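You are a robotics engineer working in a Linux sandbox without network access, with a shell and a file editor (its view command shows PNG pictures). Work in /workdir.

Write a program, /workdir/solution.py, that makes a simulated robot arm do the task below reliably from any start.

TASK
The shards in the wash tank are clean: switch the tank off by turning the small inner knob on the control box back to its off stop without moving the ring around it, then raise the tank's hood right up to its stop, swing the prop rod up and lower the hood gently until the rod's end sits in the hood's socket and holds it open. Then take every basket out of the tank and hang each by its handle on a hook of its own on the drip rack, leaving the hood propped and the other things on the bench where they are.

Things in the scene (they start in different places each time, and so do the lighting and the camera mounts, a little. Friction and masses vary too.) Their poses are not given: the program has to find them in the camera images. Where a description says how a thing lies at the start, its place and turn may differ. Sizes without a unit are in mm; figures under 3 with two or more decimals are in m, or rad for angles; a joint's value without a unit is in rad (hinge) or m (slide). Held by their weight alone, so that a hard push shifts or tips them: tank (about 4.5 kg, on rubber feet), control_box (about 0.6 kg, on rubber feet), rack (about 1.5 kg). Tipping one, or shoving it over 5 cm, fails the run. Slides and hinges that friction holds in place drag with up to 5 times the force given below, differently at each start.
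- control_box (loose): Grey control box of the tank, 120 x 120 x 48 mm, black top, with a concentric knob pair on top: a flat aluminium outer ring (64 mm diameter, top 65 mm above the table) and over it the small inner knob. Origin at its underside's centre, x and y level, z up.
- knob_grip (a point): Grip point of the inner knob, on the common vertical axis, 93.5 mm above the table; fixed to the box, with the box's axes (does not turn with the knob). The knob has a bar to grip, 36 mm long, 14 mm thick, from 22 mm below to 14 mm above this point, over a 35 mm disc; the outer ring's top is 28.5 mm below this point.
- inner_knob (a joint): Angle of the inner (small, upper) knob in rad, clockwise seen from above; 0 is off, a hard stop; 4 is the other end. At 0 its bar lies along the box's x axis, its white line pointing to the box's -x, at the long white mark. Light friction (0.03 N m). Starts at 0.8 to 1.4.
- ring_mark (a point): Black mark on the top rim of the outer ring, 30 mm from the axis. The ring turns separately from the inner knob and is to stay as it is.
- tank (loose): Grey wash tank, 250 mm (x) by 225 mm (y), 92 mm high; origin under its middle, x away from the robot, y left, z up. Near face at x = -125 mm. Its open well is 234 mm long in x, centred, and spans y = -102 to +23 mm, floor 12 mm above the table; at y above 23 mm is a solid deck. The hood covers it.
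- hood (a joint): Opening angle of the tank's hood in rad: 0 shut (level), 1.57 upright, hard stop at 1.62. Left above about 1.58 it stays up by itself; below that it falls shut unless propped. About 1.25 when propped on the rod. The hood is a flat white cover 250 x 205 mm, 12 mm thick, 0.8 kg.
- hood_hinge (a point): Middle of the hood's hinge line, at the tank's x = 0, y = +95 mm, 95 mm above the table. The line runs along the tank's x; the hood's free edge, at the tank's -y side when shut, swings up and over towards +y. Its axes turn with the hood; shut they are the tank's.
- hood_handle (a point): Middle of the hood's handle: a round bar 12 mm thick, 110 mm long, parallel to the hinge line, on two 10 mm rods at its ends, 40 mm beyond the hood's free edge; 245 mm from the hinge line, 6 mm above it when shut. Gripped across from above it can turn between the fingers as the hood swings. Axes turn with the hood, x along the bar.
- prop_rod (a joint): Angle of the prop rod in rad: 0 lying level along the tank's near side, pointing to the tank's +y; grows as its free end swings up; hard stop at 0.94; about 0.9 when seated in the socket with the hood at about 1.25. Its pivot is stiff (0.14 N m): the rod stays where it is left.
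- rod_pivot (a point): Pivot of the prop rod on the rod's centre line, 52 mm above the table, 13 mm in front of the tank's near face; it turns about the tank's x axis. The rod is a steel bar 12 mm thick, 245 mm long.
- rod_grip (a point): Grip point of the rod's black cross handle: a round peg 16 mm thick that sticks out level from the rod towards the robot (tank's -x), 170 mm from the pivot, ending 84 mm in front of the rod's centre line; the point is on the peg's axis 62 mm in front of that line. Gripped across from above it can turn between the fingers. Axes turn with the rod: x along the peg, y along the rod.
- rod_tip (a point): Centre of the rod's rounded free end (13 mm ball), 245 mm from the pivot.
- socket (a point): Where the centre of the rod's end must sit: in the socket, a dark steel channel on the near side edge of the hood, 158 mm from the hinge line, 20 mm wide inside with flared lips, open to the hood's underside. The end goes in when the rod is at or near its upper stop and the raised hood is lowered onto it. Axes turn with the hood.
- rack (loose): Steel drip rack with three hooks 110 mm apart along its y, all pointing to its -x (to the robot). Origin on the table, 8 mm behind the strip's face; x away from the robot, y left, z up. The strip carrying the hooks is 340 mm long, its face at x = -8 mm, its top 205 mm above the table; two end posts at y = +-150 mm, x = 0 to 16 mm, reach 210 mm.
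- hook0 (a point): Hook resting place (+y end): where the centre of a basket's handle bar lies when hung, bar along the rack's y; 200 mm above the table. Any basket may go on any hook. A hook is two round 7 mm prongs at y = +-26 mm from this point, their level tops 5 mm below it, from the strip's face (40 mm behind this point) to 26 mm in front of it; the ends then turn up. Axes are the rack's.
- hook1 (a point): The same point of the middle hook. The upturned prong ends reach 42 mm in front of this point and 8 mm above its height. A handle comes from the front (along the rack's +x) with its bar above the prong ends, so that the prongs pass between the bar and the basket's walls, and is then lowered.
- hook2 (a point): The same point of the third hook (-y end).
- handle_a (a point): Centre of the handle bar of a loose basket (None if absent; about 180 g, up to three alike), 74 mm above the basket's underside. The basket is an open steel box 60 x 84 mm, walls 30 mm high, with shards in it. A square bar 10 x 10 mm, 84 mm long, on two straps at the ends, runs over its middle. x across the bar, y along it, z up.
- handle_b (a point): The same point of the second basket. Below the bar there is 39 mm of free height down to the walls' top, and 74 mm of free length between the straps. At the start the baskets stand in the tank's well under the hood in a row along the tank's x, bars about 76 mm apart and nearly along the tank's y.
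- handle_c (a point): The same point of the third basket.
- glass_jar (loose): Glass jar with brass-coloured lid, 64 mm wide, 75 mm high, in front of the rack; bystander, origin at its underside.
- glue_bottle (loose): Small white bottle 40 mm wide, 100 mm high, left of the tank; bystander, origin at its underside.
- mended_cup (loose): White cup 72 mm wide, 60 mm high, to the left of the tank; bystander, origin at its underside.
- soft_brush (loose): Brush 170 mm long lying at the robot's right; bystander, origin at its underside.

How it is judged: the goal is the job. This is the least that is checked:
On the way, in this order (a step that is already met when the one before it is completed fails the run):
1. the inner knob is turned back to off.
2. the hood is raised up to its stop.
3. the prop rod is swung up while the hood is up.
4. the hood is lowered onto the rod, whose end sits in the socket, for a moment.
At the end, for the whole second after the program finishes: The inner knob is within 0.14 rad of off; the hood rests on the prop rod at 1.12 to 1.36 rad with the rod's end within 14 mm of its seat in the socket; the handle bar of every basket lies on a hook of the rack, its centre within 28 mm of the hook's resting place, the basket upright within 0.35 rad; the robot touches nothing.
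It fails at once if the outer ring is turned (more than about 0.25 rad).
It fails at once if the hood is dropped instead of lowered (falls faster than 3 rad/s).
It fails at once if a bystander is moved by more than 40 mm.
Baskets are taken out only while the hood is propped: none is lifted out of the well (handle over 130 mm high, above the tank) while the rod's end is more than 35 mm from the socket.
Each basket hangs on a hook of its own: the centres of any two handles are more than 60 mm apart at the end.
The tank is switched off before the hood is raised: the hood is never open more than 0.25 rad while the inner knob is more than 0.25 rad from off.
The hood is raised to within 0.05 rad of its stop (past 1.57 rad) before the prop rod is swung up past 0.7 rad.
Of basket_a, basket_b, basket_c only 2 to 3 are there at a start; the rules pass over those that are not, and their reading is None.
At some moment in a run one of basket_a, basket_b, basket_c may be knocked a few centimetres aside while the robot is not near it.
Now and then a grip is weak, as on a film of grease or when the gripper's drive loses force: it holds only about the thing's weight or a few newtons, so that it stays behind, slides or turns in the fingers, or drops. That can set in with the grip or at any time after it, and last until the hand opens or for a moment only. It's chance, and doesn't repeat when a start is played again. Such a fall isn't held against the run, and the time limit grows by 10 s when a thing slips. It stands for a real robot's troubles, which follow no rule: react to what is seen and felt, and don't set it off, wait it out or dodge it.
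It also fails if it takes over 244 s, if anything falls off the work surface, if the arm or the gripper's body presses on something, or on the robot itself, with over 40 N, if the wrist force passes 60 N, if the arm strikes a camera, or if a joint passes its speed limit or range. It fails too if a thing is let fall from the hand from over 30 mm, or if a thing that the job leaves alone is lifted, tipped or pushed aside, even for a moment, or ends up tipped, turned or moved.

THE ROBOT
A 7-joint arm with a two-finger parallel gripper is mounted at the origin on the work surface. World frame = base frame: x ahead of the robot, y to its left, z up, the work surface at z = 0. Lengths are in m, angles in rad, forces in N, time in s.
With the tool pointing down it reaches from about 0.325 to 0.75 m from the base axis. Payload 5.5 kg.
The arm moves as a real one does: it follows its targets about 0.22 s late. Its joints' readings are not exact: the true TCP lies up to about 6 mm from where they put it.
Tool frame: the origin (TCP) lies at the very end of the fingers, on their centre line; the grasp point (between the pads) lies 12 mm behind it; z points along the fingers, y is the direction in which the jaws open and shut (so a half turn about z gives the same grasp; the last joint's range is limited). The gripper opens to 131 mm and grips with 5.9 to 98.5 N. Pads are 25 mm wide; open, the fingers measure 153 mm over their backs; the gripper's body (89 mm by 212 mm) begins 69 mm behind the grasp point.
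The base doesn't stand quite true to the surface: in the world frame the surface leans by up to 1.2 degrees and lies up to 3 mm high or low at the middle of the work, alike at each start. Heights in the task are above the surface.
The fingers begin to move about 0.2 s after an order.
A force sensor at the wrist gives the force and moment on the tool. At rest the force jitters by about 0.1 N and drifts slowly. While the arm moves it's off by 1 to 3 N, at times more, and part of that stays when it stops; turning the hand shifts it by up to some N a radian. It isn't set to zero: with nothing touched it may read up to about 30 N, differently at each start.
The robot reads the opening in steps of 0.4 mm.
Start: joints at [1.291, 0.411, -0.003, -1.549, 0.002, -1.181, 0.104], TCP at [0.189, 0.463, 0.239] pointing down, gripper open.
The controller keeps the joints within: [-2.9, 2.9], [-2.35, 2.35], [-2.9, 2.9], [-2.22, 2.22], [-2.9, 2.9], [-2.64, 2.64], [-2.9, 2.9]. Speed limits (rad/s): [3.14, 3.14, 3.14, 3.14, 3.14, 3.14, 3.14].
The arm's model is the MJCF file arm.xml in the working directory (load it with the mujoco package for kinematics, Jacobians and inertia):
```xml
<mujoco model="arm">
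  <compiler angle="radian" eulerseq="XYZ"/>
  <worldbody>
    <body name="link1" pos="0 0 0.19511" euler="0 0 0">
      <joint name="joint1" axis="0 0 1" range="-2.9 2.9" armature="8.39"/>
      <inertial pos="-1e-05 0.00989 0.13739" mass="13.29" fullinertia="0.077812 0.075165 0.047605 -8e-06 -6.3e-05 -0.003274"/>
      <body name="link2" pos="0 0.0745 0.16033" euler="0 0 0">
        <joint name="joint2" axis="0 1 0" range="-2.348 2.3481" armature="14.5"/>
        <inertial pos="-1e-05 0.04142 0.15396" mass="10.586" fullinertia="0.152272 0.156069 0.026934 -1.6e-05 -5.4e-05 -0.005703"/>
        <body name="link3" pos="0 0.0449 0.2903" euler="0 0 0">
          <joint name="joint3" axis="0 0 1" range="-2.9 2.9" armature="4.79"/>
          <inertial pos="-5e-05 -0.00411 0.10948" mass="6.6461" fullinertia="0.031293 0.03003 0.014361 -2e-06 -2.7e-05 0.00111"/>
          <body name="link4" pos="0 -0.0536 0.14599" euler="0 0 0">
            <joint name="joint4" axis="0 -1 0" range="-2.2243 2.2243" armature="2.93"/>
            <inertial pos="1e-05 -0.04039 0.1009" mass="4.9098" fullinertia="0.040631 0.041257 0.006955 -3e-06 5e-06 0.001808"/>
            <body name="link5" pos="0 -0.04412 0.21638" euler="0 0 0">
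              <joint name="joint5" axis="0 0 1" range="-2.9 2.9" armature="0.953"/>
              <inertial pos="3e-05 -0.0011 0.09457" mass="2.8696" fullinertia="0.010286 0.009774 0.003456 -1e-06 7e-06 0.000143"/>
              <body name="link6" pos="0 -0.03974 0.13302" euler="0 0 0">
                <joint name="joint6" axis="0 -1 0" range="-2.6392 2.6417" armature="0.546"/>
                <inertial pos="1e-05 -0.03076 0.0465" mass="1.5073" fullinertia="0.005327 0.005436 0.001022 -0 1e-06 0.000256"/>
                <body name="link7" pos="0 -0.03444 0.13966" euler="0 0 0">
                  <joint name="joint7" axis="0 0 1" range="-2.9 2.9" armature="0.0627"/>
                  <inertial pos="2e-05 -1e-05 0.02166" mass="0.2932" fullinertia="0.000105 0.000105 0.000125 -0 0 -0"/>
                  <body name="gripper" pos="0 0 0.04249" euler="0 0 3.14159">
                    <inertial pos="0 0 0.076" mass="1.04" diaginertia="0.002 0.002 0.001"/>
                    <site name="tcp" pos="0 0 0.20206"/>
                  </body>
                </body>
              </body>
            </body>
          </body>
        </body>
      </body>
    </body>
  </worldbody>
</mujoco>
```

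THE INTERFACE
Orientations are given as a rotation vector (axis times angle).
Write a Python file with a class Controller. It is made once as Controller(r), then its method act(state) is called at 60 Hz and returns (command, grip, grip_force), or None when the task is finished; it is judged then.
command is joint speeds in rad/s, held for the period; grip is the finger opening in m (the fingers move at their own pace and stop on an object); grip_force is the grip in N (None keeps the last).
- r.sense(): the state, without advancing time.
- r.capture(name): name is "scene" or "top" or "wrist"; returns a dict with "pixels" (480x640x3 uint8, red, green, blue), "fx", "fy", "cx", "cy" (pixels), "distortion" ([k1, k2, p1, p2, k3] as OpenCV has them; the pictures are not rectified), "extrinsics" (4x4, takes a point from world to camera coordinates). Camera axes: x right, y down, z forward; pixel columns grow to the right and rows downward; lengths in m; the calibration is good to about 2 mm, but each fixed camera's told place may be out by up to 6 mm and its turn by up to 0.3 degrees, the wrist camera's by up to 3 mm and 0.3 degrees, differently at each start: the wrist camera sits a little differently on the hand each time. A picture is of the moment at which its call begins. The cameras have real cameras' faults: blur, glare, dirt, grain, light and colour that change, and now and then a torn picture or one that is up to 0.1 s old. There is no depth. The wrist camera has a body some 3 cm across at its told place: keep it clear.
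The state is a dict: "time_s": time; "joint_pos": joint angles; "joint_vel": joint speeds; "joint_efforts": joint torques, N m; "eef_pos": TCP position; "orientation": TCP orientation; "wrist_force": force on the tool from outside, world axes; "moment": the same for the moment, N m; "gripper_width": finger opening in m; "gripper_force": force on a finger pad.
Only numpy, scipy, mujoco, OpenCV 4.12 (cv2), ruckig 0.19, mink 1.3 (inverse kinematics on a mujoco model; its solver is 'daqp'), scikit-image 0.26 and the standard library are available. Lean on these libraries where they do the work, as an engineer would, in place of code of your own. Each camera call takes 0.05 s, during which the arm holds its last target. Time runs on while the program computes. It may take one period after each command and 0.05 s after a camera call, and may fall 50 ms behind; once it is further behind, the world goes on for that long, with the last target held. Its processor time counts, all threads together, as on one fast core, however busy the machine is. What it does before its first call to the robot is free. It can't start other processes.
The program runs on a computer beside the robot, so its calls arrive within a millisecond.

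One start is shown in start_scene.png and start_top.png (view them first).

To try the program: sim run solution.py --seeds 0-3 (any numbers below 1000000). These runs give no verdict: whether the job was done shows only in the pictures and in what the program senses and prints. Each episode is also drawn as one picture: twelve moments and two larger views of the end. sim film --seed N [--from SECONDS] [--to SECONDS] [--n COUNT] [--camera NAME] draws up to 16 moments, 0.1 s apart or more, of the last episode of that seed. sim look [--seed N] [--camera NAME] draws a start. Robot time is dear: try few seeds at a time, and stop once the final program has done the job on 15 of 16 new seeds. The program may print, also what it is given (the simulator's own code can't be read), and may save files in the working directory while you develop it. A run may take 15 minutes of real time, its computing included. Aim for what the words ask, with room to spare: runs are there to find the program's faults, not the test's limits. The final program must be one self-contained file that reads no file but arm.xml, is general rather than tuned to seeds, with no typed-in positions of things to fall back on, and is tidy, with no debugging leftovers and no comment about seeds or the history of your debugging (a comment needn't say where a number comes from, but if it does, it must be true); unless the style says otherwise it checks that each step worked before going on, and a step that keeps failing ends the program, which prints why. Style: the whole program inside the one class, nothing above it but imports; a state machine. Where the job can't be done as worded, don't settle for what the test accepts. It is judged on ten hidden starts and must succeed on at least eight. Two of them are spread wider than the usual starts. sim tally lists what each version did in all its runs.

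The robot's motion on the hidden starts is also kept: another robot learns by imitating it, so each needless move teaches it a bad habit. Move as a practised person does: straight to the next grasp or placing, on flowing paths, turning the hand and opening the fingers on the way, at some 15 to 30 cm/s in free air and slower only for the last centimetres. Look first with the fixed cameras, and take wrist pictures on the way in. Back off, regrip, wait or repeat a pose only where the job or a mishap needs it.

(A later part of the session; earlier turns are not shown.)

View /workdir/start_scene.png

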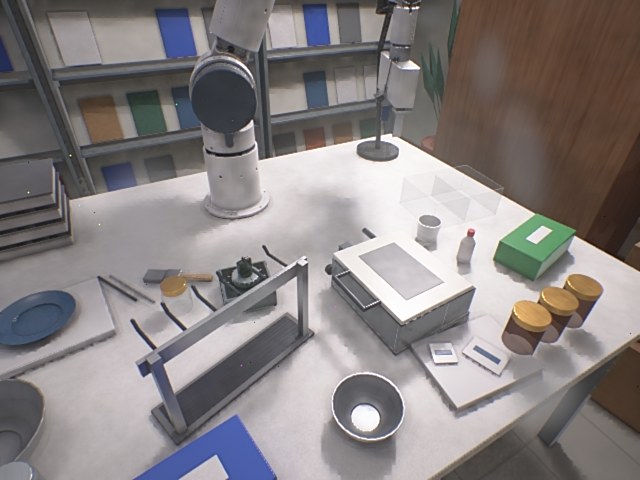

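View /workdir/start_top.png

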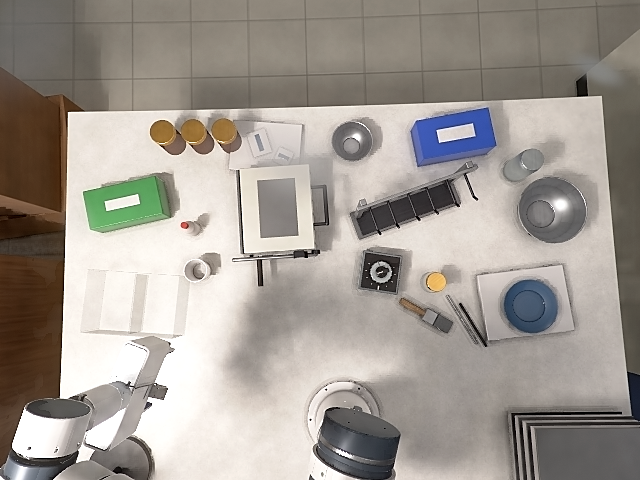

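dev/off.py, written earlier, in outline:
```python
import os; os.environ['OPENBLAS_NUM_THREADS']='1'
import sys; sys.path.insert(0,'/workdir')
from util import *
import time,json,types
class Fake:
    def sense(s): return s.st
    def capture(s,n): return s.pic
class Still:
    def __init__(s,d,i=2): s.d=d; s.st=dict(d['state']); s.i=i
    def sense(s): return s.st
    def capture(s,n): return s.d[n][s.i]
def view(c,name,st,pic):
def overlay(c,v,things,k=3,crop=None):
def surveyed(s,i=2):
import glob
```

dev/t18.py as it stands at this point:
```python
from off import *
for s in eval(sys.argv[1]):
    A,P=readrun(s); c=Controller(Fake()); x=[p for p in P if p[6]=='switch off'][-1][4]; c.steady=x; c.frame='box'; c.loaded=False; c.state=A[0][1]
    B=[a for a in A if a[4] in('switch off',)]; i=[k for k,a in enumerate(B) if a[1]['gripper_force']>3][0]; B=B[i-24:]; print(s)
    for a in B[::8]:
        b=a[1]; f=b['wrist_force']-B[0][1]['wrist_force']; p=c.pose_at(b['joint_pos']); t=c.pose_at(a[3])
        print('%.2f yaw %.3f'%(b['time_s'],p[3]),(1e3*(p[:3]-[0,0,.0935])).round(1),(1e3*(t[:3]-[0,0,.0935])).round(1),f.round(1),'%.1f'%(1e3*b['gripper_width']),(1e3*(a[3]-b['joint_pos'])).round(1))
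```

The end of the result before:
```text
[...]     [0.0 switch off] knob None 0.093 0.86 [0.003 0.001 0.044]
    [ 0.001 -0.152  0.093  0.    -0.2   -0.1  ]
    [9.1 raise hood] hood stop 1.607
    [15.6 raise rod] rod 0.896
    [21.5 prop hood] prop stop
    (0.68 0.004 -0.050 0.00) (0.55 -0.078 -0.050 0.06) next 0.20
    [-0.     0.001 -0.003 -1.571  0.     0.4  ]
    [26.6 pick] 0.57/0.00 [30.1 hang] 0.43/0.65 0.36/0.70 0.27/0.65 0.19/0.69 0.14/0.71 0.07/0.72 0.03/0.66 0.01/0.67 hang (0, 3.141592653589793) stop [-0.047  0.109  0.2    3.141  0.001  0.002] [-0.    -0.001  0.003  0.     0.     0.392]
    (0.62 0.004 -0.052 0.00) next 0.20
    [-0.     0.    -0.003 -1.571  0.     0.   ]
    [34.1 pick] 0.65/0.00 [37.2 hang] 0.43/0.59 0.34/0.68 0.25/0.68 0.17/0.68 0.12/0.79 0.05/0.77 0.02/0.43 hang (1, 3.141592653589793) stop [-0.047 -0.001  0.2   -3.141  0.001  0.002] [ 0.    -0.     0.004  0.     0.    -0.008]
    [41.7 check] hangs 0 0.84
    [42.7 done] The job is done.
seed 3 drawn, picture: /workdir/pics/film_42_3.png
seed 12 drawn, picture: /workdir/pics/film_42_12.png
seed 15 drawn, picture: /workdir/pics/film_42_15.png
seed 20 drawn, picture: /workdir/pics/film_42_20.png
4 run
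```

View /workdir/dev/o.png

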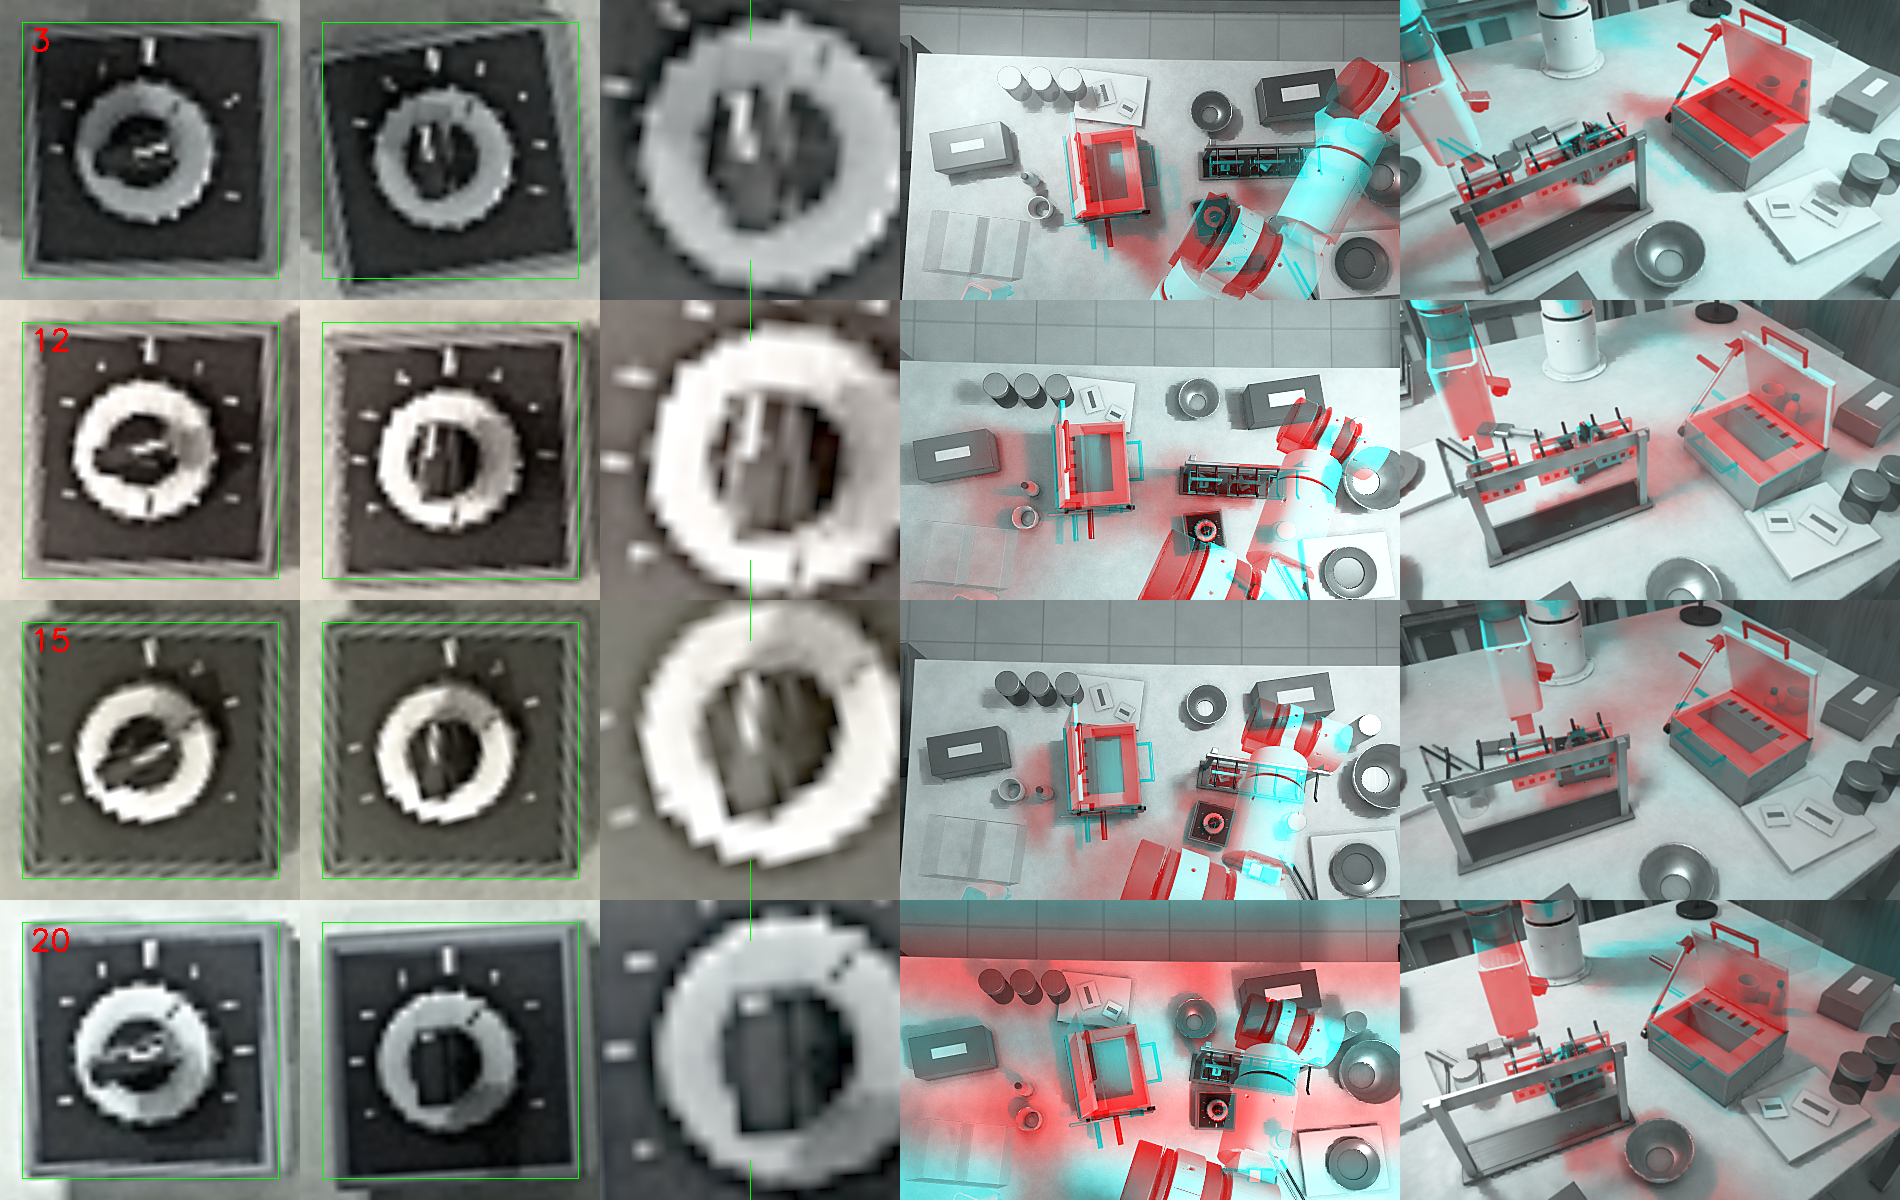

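```bash
cd /workdir/dev && cat > t18.py <<'E'
from off import *
from scipy.spatial.transform import Rotation as Rot
for s in eval(sys.argv[1]):
    A,P=readrun(s); c=Controller(Fake()); x=[p for p in P if p[6]=='switch off'][6][4]; c.steady=x; c.frame='box'; c.loaded=False; c.state=A[0][1]
    B=[a for a in A if a[4] in('switch off',)]; i=[k for k,a in enumerate(B) if a[1]['gripper_force']>3][0]; B=B[i-8:]; print(s)
    for a in B[::6]:
        b=a[1]; f=b['wrist_force']-B[0][1]['wrist_force']; p=c.pose_at(b['joint_pos']); t=c.pose_at(a[3]); m=b['moment']-B[0][1]['moment']; R=Rot.from_rotvec(b['orientation']).as_matrix()
        print('%.2f yaw %.3f %.3f T %.3f'%(b['time_s'],p[3],t[3],np.cross(R[:,2]*.205,f)[2]-m[2]),(1e3*(p[:3]-[0,0,.0935])).round(1),'%.1f'%(1e3*(t[2]-.0935)),f.round(1),'%.1f %.1f'%(1e3*b['gripper_width'],b['gripper_force']))
E
python t18.py "[3,20,12]"; cat > t21.py <<'E'
from off import *
for s in eval(sys.argv[1]):
    A,P=readrun(s); c=Controller(Fake()); x=[p for p in P if p[6]=='raise rod'][-1][4]; c.steady=x; c.frame='tank'; c.loaded=False; c.state=A[0][1]
    B=[a for a in A if a[4] in('raise rod',)]; i=[k for k,a in enumerate(B) if a[1]['gripper_force']>3][0]; B=B[i-8:]; print(s)
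    def pol(q):
        p=c.pose_at(q); v=(p+.009*c.backwards(p))[:3]-c.model.body('rod').pos; return '(%.3f r%.1f x%.1f)'%(np.arctan2(v[2],v[1]),1e3*np.hypot(*v[1:]),1e3*v[0])
    for a in B[:170:9]:
        b=a[1]; f=b['wrist_force']-B[0][1]['wrist_force']
        print('%.2f'%b['time_s'],pol(b['joint_pos']),pol(a[3]),f.round(1),'%.1f %.1f'%(1e3*b['gripper_width'],b['gripper_force']))
E
python t21.py "[12,3]"
```

```text
3
4.67 yaw -1.039 -1.040 T 0.000 [-0.1  0.4  5. ] 3.1 [0. 0. 0.] 44.0 0.0
4.82 yaw -1.039 -1.040 T -0.001 [0.2 0.2 3.5] 3.1 [-0.3  0.1  0.2] 29.5 0.0
4.92 yaw -1.040 -1.040 T 0.117 [-0.1 -0.1  3.4] 3.1 [-0.7  0.7  2.1] 19.9 9.8
5.02 yaw -1.041 -1.040 T 0.128 [-0.1 -0.2  3.4] 3.1 [-1.3  1.5  3.9] 19.9 9.8
5.12 yaw -1.041 -1.040 T 0.114 [-0.1 -0.2  3.4] 3.1 [-1.3  1.7  5.7] 19.9 9.8
5.22 yaw -1.041 -1.040 T 0.139 [-0.  -0.2  3.3] 3.1 [-1.5  1.1  5.6] 19.9 10.0
5.32 yaw -1.041 -1.040 T 0.132 [-0.1 -0.2  3.3] 3.1 [-1.6  1.2  6. ] 19.9 10.0
5.42 yaw -1.041 -1.040 T 0.144 [-0.  -0.2  3.3] 3.1 [-1.4  1.3  5.7] 19.9 10.0
5.52 yaw -1.041 -1.036 T 0.143 [-0.  -0.2  3.3] 3.1 [-1.4  1.9  5.9] 19.9 10.0
5.62 yaw -1.041 -1.011 T 0.121 [-0.1 -0.2  3.3] 2.8 [-1.3  1.4  5.6] 19.9 10.0
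5.72 yaw -1.033 -0.943 T 0.134 [-0.  -0.3  3.4] 2.4 [-1.9  2.   7. ] 19.9 10.0
5.82 yaw -1.003 -0.841 T 0.145 [ 0.  -0.3  3.3] 1.9 [-1.2  2.   7.9] 19.9 10.0
5.92 yaw -0.943 -0.735 T 0.153 [ 0.2 -0.5  3.1] 1.5 [-3.2  3.4 12.5] 19.5 10.3
6.02 yaw -0.859 -0.629 T 0.147 [ 0.3 -0.6  2.9] 1.2 [-2.4  3.8 15.1] 18.8 10.3
6.12 yaw -0.762 -0.523 T 0.175 [ 0.5 -0.6  2.7] 0.8 [-1.2  2.7 16.3] 18.0 10.8
6.22 yaw -0.660 -0.418 T 0.153 [ 0.6 -0.6  2.5] 0.5 [-3.   4.7 19.1] 17.2 10.9
6.32 yaw -0.555 -0.312 T 0.163 [ 0.8 -0.6  2.3] 0.1 [-2.6  6.2 19.7] 16.5 11.1
6.52 yaw -0.357 -0.260 T 0.160 [ 1.2 -0.3  1.6] -0.1 [-1.6  7.2 19.4] 14.6 11.6
6.62 yaw -0.303 -0.260 T -0.006 [ 0.9 -0.7  1. ] -0.1 [1.5 0.2 1.3] 17.2 0.0
6.72 yaw -0.280 -0.269 T -0.010 [-0.5 -1.  -0.1] 0.1 [0.1 0.2 0.2] 32.6 0.0
6.82 yaw -0.271 -0.306 T 0.005 [-0.8 -1.  -0.3] 0.8 [-0.2 -0.3  0.2] 35.6 0.0
6.92 yaw -0.278 -0.336 T 0.005 [-0.5 -0.7 -0.3] 1.4 [0.8 0.3 0.1] 40.2 0.0
7.07 yaw -0.316 -0.380 T -0.006 [-0.6 -0.8 -0.3] 2.4 [ 0.7 -0.2  0.6] 43.7 0.0
7.17 yaw -0.345 -0.409 T 0.005 [-2.  -1.2 -0.2] 3.0 [-0.1 -0.4 -0.4] 44.0 0.0
7.27 yaw -0.374 -0.433 T -0.005 [-2.1 -1.1  0.1] 3.5 [ 0.5  0.2 -0.3] 44.0 0.0
7.37 yaw -0.402 -0.439 T 0.002 [-1.4 -1.   0.6] 3.6 [0.5 0.  0.2] 44.0 0.0
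7.47 yaw -0.422 -0.439 T 0.010 [-1.  -0.6  1. ] 3.6 [0.3 0.4 0. ] 44.0 0.0
7.62 yaw -0.434 -0.439 T 0.008 [ 0.  -0.5  2.6] 3.6 [ 0.2 -0.1  0.1] 32.9 0.0
7.72 yaw -0.436 -0.433 T -0.133 [ 0.4 -0.4  3.1] 3.3 [-0.1 -2.  -3.4] 14.9 11.4
7.82 yaw -0.438 -0.402 T -0.084 [ 0.3 -0.3  3.1] 2.1 [ 0.3 -0.6 -3.3] 14.6 11.6
7.92 yaw -0.430 -0.327 T -0.078 [ 0.3 -0.2  3. ] 0.5 [-0.  -0.1 -2. ] 14.2 11.7
8.02 yaw -0.396 -0.229 T 0.037 [ 0.3 -0.2  3.1] -1.2 [-0.3 -0.1 -2.1] 13.8 12.0
8.12 yaw -0.332 -0.153 T 0.149 [ 1.2 -0.5  3. ] -2.7 [ 0.1 -0.8 -0.7] 13.8 12.0
8.22 yaw -0.255 -0.098 T 0.104 [ 2.5 -0.8  3.1] -4.0 [-1.2  0.1 -1.9] 13.8 12.0
8.32 yaw -0.185 -0.056 T 0.155 [ 3.1 -1.   2.9] -4.8 [-3.5  2.2 13.1] 13.8 12.0
8.42 yaw -0.126 -0.026 T 0.163 [ 3.5 -1.1  2.5] -5.0 [-5.8  3.9 21.2] 13.8 12.0
8.52 yaw -0.080 -0.003 T 0.166 [ 3.9 -1.   1.8] -5.2 [-4.9  4.9 21.5] 13.8 12.0
8.62 yaw -0.045 0.015 T 0.157 [ 4.1 -1.   1.4] -5.3 [-5.8  5.8 21.2] 14.2 12.0
8.72 yaw -0.018 0.033 T 0.160 [ 4.2 -1.   1.2] -5.4 [-6.   6.1 21. ] 14.2 12.0
8.82 yaw 0.003 0.051 T 0.173 [ 4.3 -0.9  1. ] -5.6 [-5.9  6.5 22.4] 14.2 12.0
8.92 yaw 0.023 0.068 T 0.170 [ 4.3 -1.   1. ] -5.7 [-6.3  6.7 24.2] 14.2 12.0
9.02 yaw 0.041 0.086 T 0.162 [ 4.4 -0.9  0.8] -5.8 [-5.   6.7 21.5] 14.2 12.0
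9.12 yaw 0.059 0.103 T 0.174 [ 4.4 -0.9  0.7] -5.9 [-5.2  7.2 24.1] 14.2 12.0
9.22 yaw 0.077 0.120 T 0.179 [ 4.5 -0.8  0.6] -6.1 [-5.5  7.6 22.7] 14.2 12.0
9.32 yaw 0.094 0.129 T 0.184 [ 4.5 -0.8  0.5] -6.1 [-6.2  7.2 24.2] 14.2 12.0
9.52 yaw 0.119 0.133 T 0.178 [ 4.6 -0.7  0.3] -6.1 [-5.8  7.4 23.7] 14.2 12.0
9.62 yaw 0.126 0.133 T 0.005 [ 5.  -1.1 -0.3] -6.1 [ 0.2 -0.3  0.8] 16.9 0.0
20
5.26 yaw -1.020 -1.019 T 0.000 [-5.1  6.4 15.7] 14.4 [0. 0. 0.] 44.0 0.0
5.41 yaw -1.019 -1.019 T -0.032 [-4.3  6.7 14.7] 14.4 [-0.1 -0.6 -0. ] 26.0 0.0
5.51 yaw -1.020 -1.019 T 0.119 [-4.3  6.8 14.6] 14.4 [-1.8 -0.2  2.9] 18.0 11.8
5.61 yaw -1.020 -1.019 T 0.117 [-4.2  6.8 14.6] 14.4 [-2.8  0.8  5.6] 18.0 12.0
5.71 yaw -1.020 -1.019 T 0.138 [-4.2  6.8 14.5] 14.4 [-3.6  1.1  6.9] 18.0 12.1
5.81 yaw -1.020 -1.019 T 0.126 [-4.2  6.8 14.5] 14.4 [-3.4  1.1  7. ] 18.0 12.1
5.91 yaw -1.020 -1.019 T 0.121 [-4.2  6.8 14.5] 14.4 [-3.2  1.1  7. ] 18.0 12.1
6.01 yaw -1.020 -1.019 T 0.119 [-4.2  6.8 14.5] 14.4 [-3.4  1.   7.3] 18.0 12.1
6.11 yaw -1.020 -1.011 T 0.121 [-4.2  6.8 14.5] 14.4 [-3.2  1.2  7.3] 18.0 12.2
6.21 yaw -1.017 -0.982 T 0.124 [-4.2  6.8 14.5] 14.2 [-3.7  0.4  7.3] 18.0 12.2
6.31 yaw -1.002 -0.920 T 0.164 [-2.8  7.3 14.6] 13.7 [-0.9 -0.6  1.4] 18.0 11.4
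6.41 yaw -0.969 -0.855 T 0.137 [-2.5  7.9 14.7] 12.8 [0.  0.8 2.2] 18.0 11.5
6.51 yaw -0.921 -0.791 T 0.103 [-2.6  7.6 14.5] 12.3 [-2.2  2.6 10. ] 18.0 12.2
6.61 yaw -0.864 -0.726 T 0.074 [-2.7  7.2 14.3] 12.1 [-5.3  4.3 20.5] 18.0 13.2
6.71 yaw -0.803 -0.661 T 0.185 [-2.9  6.9 14.1] 11.9 [-8.   5.7 25.3] 18.0 13.7
6.81 yaw -0.739 -0.596 T 0.159 [-3.2  6.4 13.8] 11.7 [-7.   4.9 25.3] 17.6 13.8
6.91 yaw -0.674 -0.532 T 0.057 [-3.4  5.9 13.6] 11.4 [-6.5  3.1 25.4] 17.6 14.0
7.01 yaw -0.610 -0.467 T 0.128 [-3.7  5.4 13.4] 11.2 [-6.9  3.2 26. ] 17.2 13.9
7.11 yaw -0.545 -0.402 T 0.091 [-3.8  4.9 13.1] 11.0 [-6.7  2.8 26.2] 17.2 13.9
7.21 yaw -0.480 -0.337 T 0.080 [-4.   4.5 12.8] 10.8 [-5.4  2.9 28.2] 17.2 13.9
7.31 yaw -0.417 -0.272 T 0.166 [-4.   4.1 12.6] 10.6 [-6.2  1.6 24.3] 17.2 14.1
7.41 yaw -0.355 -0.208 T 0.135 [-4.1  3.8 12.5] 10.3 [-7.8 -1.  26.6] 17.2 14.0
7.51 yaw -0.290 -0.143 T 0.139 [-4.1  3.3 12.2] 10.1 [-7.  -1.4 26.6] 17.6 14.1
7.61 yaw -0.225 -0.088 T 0.045 [-4.1  2.8 12.1] 9.9 [-6.  -1.9 24.2] 17.6 14.1
7.71 yaw -0.163 -0.048 T 0.123 [-4.1  2.4 11.8] 9.8 [-6.5 -1.1 28.6] 17.6 14.3
7.81 yaw -0.109 -0.017 T 0.098 [-4.1  2.1 11.4] 9.7 [-5.7 -1.2 28.4] 17.6 14.3
7.91 yaw -0.065 0.006 T 0.107 [-4.   1.8 11.3] 9.6 [-6.  -1.4 29.9] 17.6 14.4
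8.01 yaw -0.030 0.026 T 0.162 [-4.   1.5 11.2] 9.5 [-5.6 -1.7 28.6] 17.6 14.5
8.11 yaw -0.004 0.043 T 0.129 [-4.   1.3 11. ] 9.5 [-5.2 -1.5 28.1] 17.6 14.5
8.21 yaw 0.018 0.061 T 0.111 [-4.   1.2 11. ] 9.4 [-4.1 -1.1 26.8] 17.6 14.2
8.31 yaw 0.038 0.079 T 0.145 [-4.   1.1 10.9] 9.3 [-4.9 -1.1 27.8] 17.6 14.2
8.41 yaw 0.056 0.096 T 0.104 [-4.   0.9 10.9] 9.3 [-4.1 -0.7 28.2] 17.6 14.1
8.51 yaw 0.074 0.113 T 0.102 [-3.9  0.7 10.9] 9.2 [-3.9 -0.5 28.2] 17.6 14.1
8.61 yaw 0.091 0.122 T 0.113 [-3.9  0.6 10.9] 9.2 [-3.8  0.6 29. ] 17.6 14.1
8.71 yaw 0.105 0.130 T 0.105 [-4.   0.5 10.7] 9.2 [-2.7  1.2 27.3] 17.6 14.0
8.81 yaw 0.115 0.139 T 0.186 [-4.   0.4 10.6] 9.1 [-2.6  2.  27.5] 18.0 13.9
9.01 yaw 0.131 0.141 T 0.232 [-4.   0.4 10.4] 9.1 [-1.6  3.2 26.2] 18.4 13.7
9.11 yaw 0.137 0.141 T -0.011 [-5.   0.7  8.9] 9.1 [-0.4  1.5 -0.3] 23.4 0.0
12
4.90 yaw -1.249 -1.249 T 0.000 [-0.9  0.5 15.2] 14.6 [0. 0. 0.] 41.4 0.0
5.00 yaw -1.249 -1.249 T -0.029 [-0.5  0.5 14.8] 14.6 [ 0.3 -0.6  0.4] 22.2 0.0
5.10 yaw -1.249 -1.227 T -0.001 [-0.7  0.8 14.4] 13.8 [-0.2 -0.2 -2.6] 16.9 11.5
5.20 yaw -1.242 -1.183 T 0.087 [-0.4  0.8 14.3] 12.9 [-3.8  0.3  2.5] 16.9 12.1
5.30 yaw -1.218 -1.117 T 0.153 [ 1.6  1.  14.2] 12.3 [-2.5 -0.9  5.5] 16.9 12.4
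5.40 yaw -1.177 -1.050 T 0.156 [ 1.8  1.  14. ] 12.1 [-7.  -0.5 18.3] 16.9 13.6
5.50 yaw -1.123 -0.984 T 0.092 [ 1.8  0.8 13.8] 11.9 [-9.5 -0.3 27.8] 16.9 14.5
5.60 yaw -1.062 -0.918 T 0.049 [ 1.9  0.6 13.6] 11.7 [-9.4 -1.9 25. ] 17.2 14.4
5.70 yaw -0.997 -0.852 T 0.098 [ 1.9  0.4 13.3] 11.5 [-9.5 -1.1 25.7] 17.2 14.4
5.80 yaw -0.933 -0.786 T 0.137 [ 2.   0.3 13.1] 11.3 [-10.3  -2.3  30.1] 17.2 14.8
5.90 yaw -0.869 -0.720 T 0.118 [ 2.1  0.3 12.9] 11.2 [-11.4  -5.5  30.1] 17.2 15.3
6.00 yaw -0.805 -0.653 T 0.135 [ 2.6  0.4 12.7] 11.0 [-11.   -7.   30.3] 17.2 15.3
6.10 yaw -0.738 -0.587 T 0.138 [ 2.7  0.3 12.7] 10.9 [-9.9 -6.7 28.7] 17.2 14.9
6.20 yaw -0.672 -0.521 T 0.239 [ 2.7  0.2 12.5] 10.8 [-10.8  -7.3  30.8] 17.2 15.2
6.30 yaw -0.606 -0.455 T 0.215 [ 2.8  0.  12.4] 10.7 [-10.1  -8.1  29.5] 17.6 15.2
6.40 yaw -0.539 -0.389 T 0.166 [ 2.9 -0.  12.2] 10.5 [-8.6 -8.9 29.2] 17.6 15.1
6.50 yaw -0.474 -0.323 T 0.196 [ 2.9 -0.2 12.2] 10.3 [-8.8 -8.5 31.6] 17.6 15.1
6.60 yaw -0.409 -0.256 T 0.204 [ 2.9 -0.4 11.9] 10.2 [-6.2 -5.3 28.5] 17.6 14.6
6.70 yaw -0.345 -0.190 T 0.267 [ 3.  -0.5 11.7] 10.0 [-4.9 -3.6 29.7] 17.6 14.2
6.80 yaw -0.279 -0.127 T 0.255 [ 3.  -0.6 11.6] 9.8 [-4.  -2.1 27. ] 17.6 14.0
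6.90 yaw -0.213 -0.076 T 0.295 [ 3.1 -0.7 11.3] 9.7 [-3.5 -2.7 29.3] 17.6 14.1
7.00 yaw -0.152 -0.038 T 0.269 [ 3.2 -0.7 11.2] 9.6 [-3.2 -3.7 30.9] 17.6 14.3
7.10 yaw -0.100 -0.011 T 0.282 [ 3.3 -0.7 10.9] 9.6 [-2.5 -4.4 28.3] 18.0 14.1
7.20 yaw -0.059 0.012 T 0.332 [ 3.3 -0.8 10.8] 9.5 [-3.1 -5.4 29.4] 18.0 14.5
7.30 yaw -0.027 0.031 T 0.324 [ 3.4 -0.8 10.7] 9.4 [-2.4 -5.7 28.6] 18.0 14.1
7.40 yaw -0.002 0.049 T 0.309 [ 3.4 -0.8 10.7] 9.4 [-1.9 -5.4 29.8] 18.0 14.2
7.50 yaw 0.020 0.066 T 0.308 [ 3.4 -0.8 10.7] 9.3 [-1.8 -5.4 29.8] 18.0 14.2
7.60 yaw 0.039 0.084 T 0.314 [ 3.4 -0.8 10.6] 9.3 [-1.6 -5.7 30.8] 18.0 14.2
7.70 yaw 0.058 0.102 T 0.301 [ 3.4 -0.8 10.5] 9.3 [-0.9 -5.7 29.9] 18.0 14.3
7.80 yaw 0.075 0.113 T 0.413 [ 3.5 -0.8 10.5] 9.3 [-1.5 -4.8 26.8] 18.0 14.2
8.00 yaw 0.089 0.077 T 0.428 [ 3.5 -0.8 10.3] 10.4 [-2.3 -4.9 24.4] 18.4 14.0
12
17.77 (0.002 r168.6 x-63.9) (-0.000 r169.9 x-63.4) [0. 0. 0.] 43.3 0.0
17.92 (0.001 r170.1 x-63.8) (0.002 r169.9 x-63.4) [-1.2 -0.6  3.4] 14.9 12.0
18.07 (0.000 r169.9 x-63.9) (0.029 r169.9 x-63.4) [ 0.   2.6 -0.7] 14.9 12.0
18.22 (0.001 r169.8 x-64.1) (0.103 r169.9 x-63.4) [ 3.9  4.8 -4.7] 14.9 12.0
18.37 (0.048 r169.5 x-64.3) (0.223 r169.8 x-63.4) [ 6.5  7.6 -6.2] 14.9 12.0
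18.52 (0.145 r169.3 x-64.3) (0.373 r169.8 x-63.4) [ 8.2  1.5 -6.7] 14.9 12.0
18.67 (0.279 r169.2 x-64.4) (0.523 r169.8 x-63.4) [ 7.9  0.2 -7.2] 14.9 12.0
18.82 (0.425 r169.2 x-64.5) (0.662 r169.8 x-63.4) [ 6.6  3.4 -4.5] 14.9 12.3
18.97 (0.567 r169.3 x-64.7) (0.758 r169.8 x-63.4) [ 5.6  5.2 -4. ] 14.9 12.4
19.12 (0.681 r169.7 x-64.8) (0.819 r169.8 x-63.4) [ 3.1  5.5 -2.2] 14.9 12.2
19.27 (0.759 r169.9 x-64.9) (0.858 r169.8 x-63.4) [ 3.4  6.5 -2.1] 15.3 12.1
19.42 (0.810 r170.2 x-64.9) (0.884 r169.9 x-63.4) [3.7 7.9 0.2] 15.3 11.9
19.57 (0.843 r170.4 x-65.0) (0.899 r170.1 x-63.4) [2.9 8.  0.7] 15.7 12.0
19.72 (0.865 r170.6 x-65.0) (0.909 r170.3 x-63.4) [3.3 8.3 1.1] 15.7 12.0
19.87 (0.877 r170.7 x-65.0) (0.918 r170.4 x-63.4) [3.3 8.3 0.5] 15.7 12.0
20.12 (0.893 r170.8 x-65.0) (0.921 r170.5 x-63.4) [2.8 7.9 0.7] 15.7 12.0
20.27 (0.904 r169.0 x-66.1) (0.923 r170.8 x-63.4) [1.9 0.3 0.5] 33.3 0.0
20.42 (0.915 r169.5 x-65.2) (0.975 r177.6 x-63.4) [ 0.5  0.5 -0.4] 41.7 0.0
20.57 (0.952 r173.7 x-64.7) (1.084 r199.7 x-63.3) [ 0.7  0.6 -0.4] 42.1 0.0
3
18.82 (0.001 r169.4 x-63.9) (-0.001 r170.0 x-64.1) [0. 0. 0.] 43.3 0.0
18.98 (0.000 r170.3 x-64.0) (0.004 r170.0 x-64.1) [-1.4  1.3  2.2] 14.9 12.0
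19.12 (-0.000 r170.1 x-64.1) (0.035 r170.0 x-64.1) [-0.5  2.3 -0.5] 14.9 12.0
19.27 (0.004 r170.0 x-64.2) (0.114 r170.0 x-64.1) [ 3.8  4.1 -4.4] 14.9 12.0
19.43 (0.062 r169.7 x-64.3) (0.240 r169.9 x-64.1) [ 4.5  3.1 -4.2] 14.9 12.0
19.57 (0.163 r169.2 x-64.5) (0.390 r169.9 x-64.0) [11.3 -0.1 -4.6] 14.9 12.0
19.73 (0.298 r168.7 x-64.9) (0.540 r169.9 x-64.0) [11.4 -2.  -5.4] 14.9 12.0
19.88 (0.445 r168.2 x-65.3) (0.673 r169.8 x-64.0) [10.2 -1.6 -6.7] 14.9 12.0
20.02 (0.586 r167.8 x-65.6) (0.763 r169.7 x-64.0) [ 7.9 -1.5 -6.4] 14.9 12.0
20.18 (0.695 r167.8 x-65.7) (0.820 r169.5 x-64.0) [ 8.2 -1.1 -8.1] 14.9 12.0
20.32 (0.769 r167.8 x-65.7) (0.855 r169.3 x-64.0) [ 7.8  1.1 -6.2] 14.9 12.0
20.48 (0.816 r167.9 x-65.8) (0.878 r169.2 x-64.0) [ 7.9  1.5 -4.8] 14.9 12.0
20.62 (0.846 r168.0 x-65.8) (0.890 r169.1 x-64.0) [ 8.   2.4 -5.1] 14.9 12.0
20.77 (0.864 r168.0 x-65.8) (0.898 r169.1 x-64.0) [ 7.3  2.5 -4.5] 14.9 12.0
20.93 (0.874 r168.0 x-65.8) (0.906 r169.1 x-64.0) [ 8.5  3.2 -3.7] 14.9 12.0
21.18 (0.886 r168.1 x-65.8) (0.908 r169.1 x-64.0) [ 7.6  3.3 -3.8] 14.9 12.1
```

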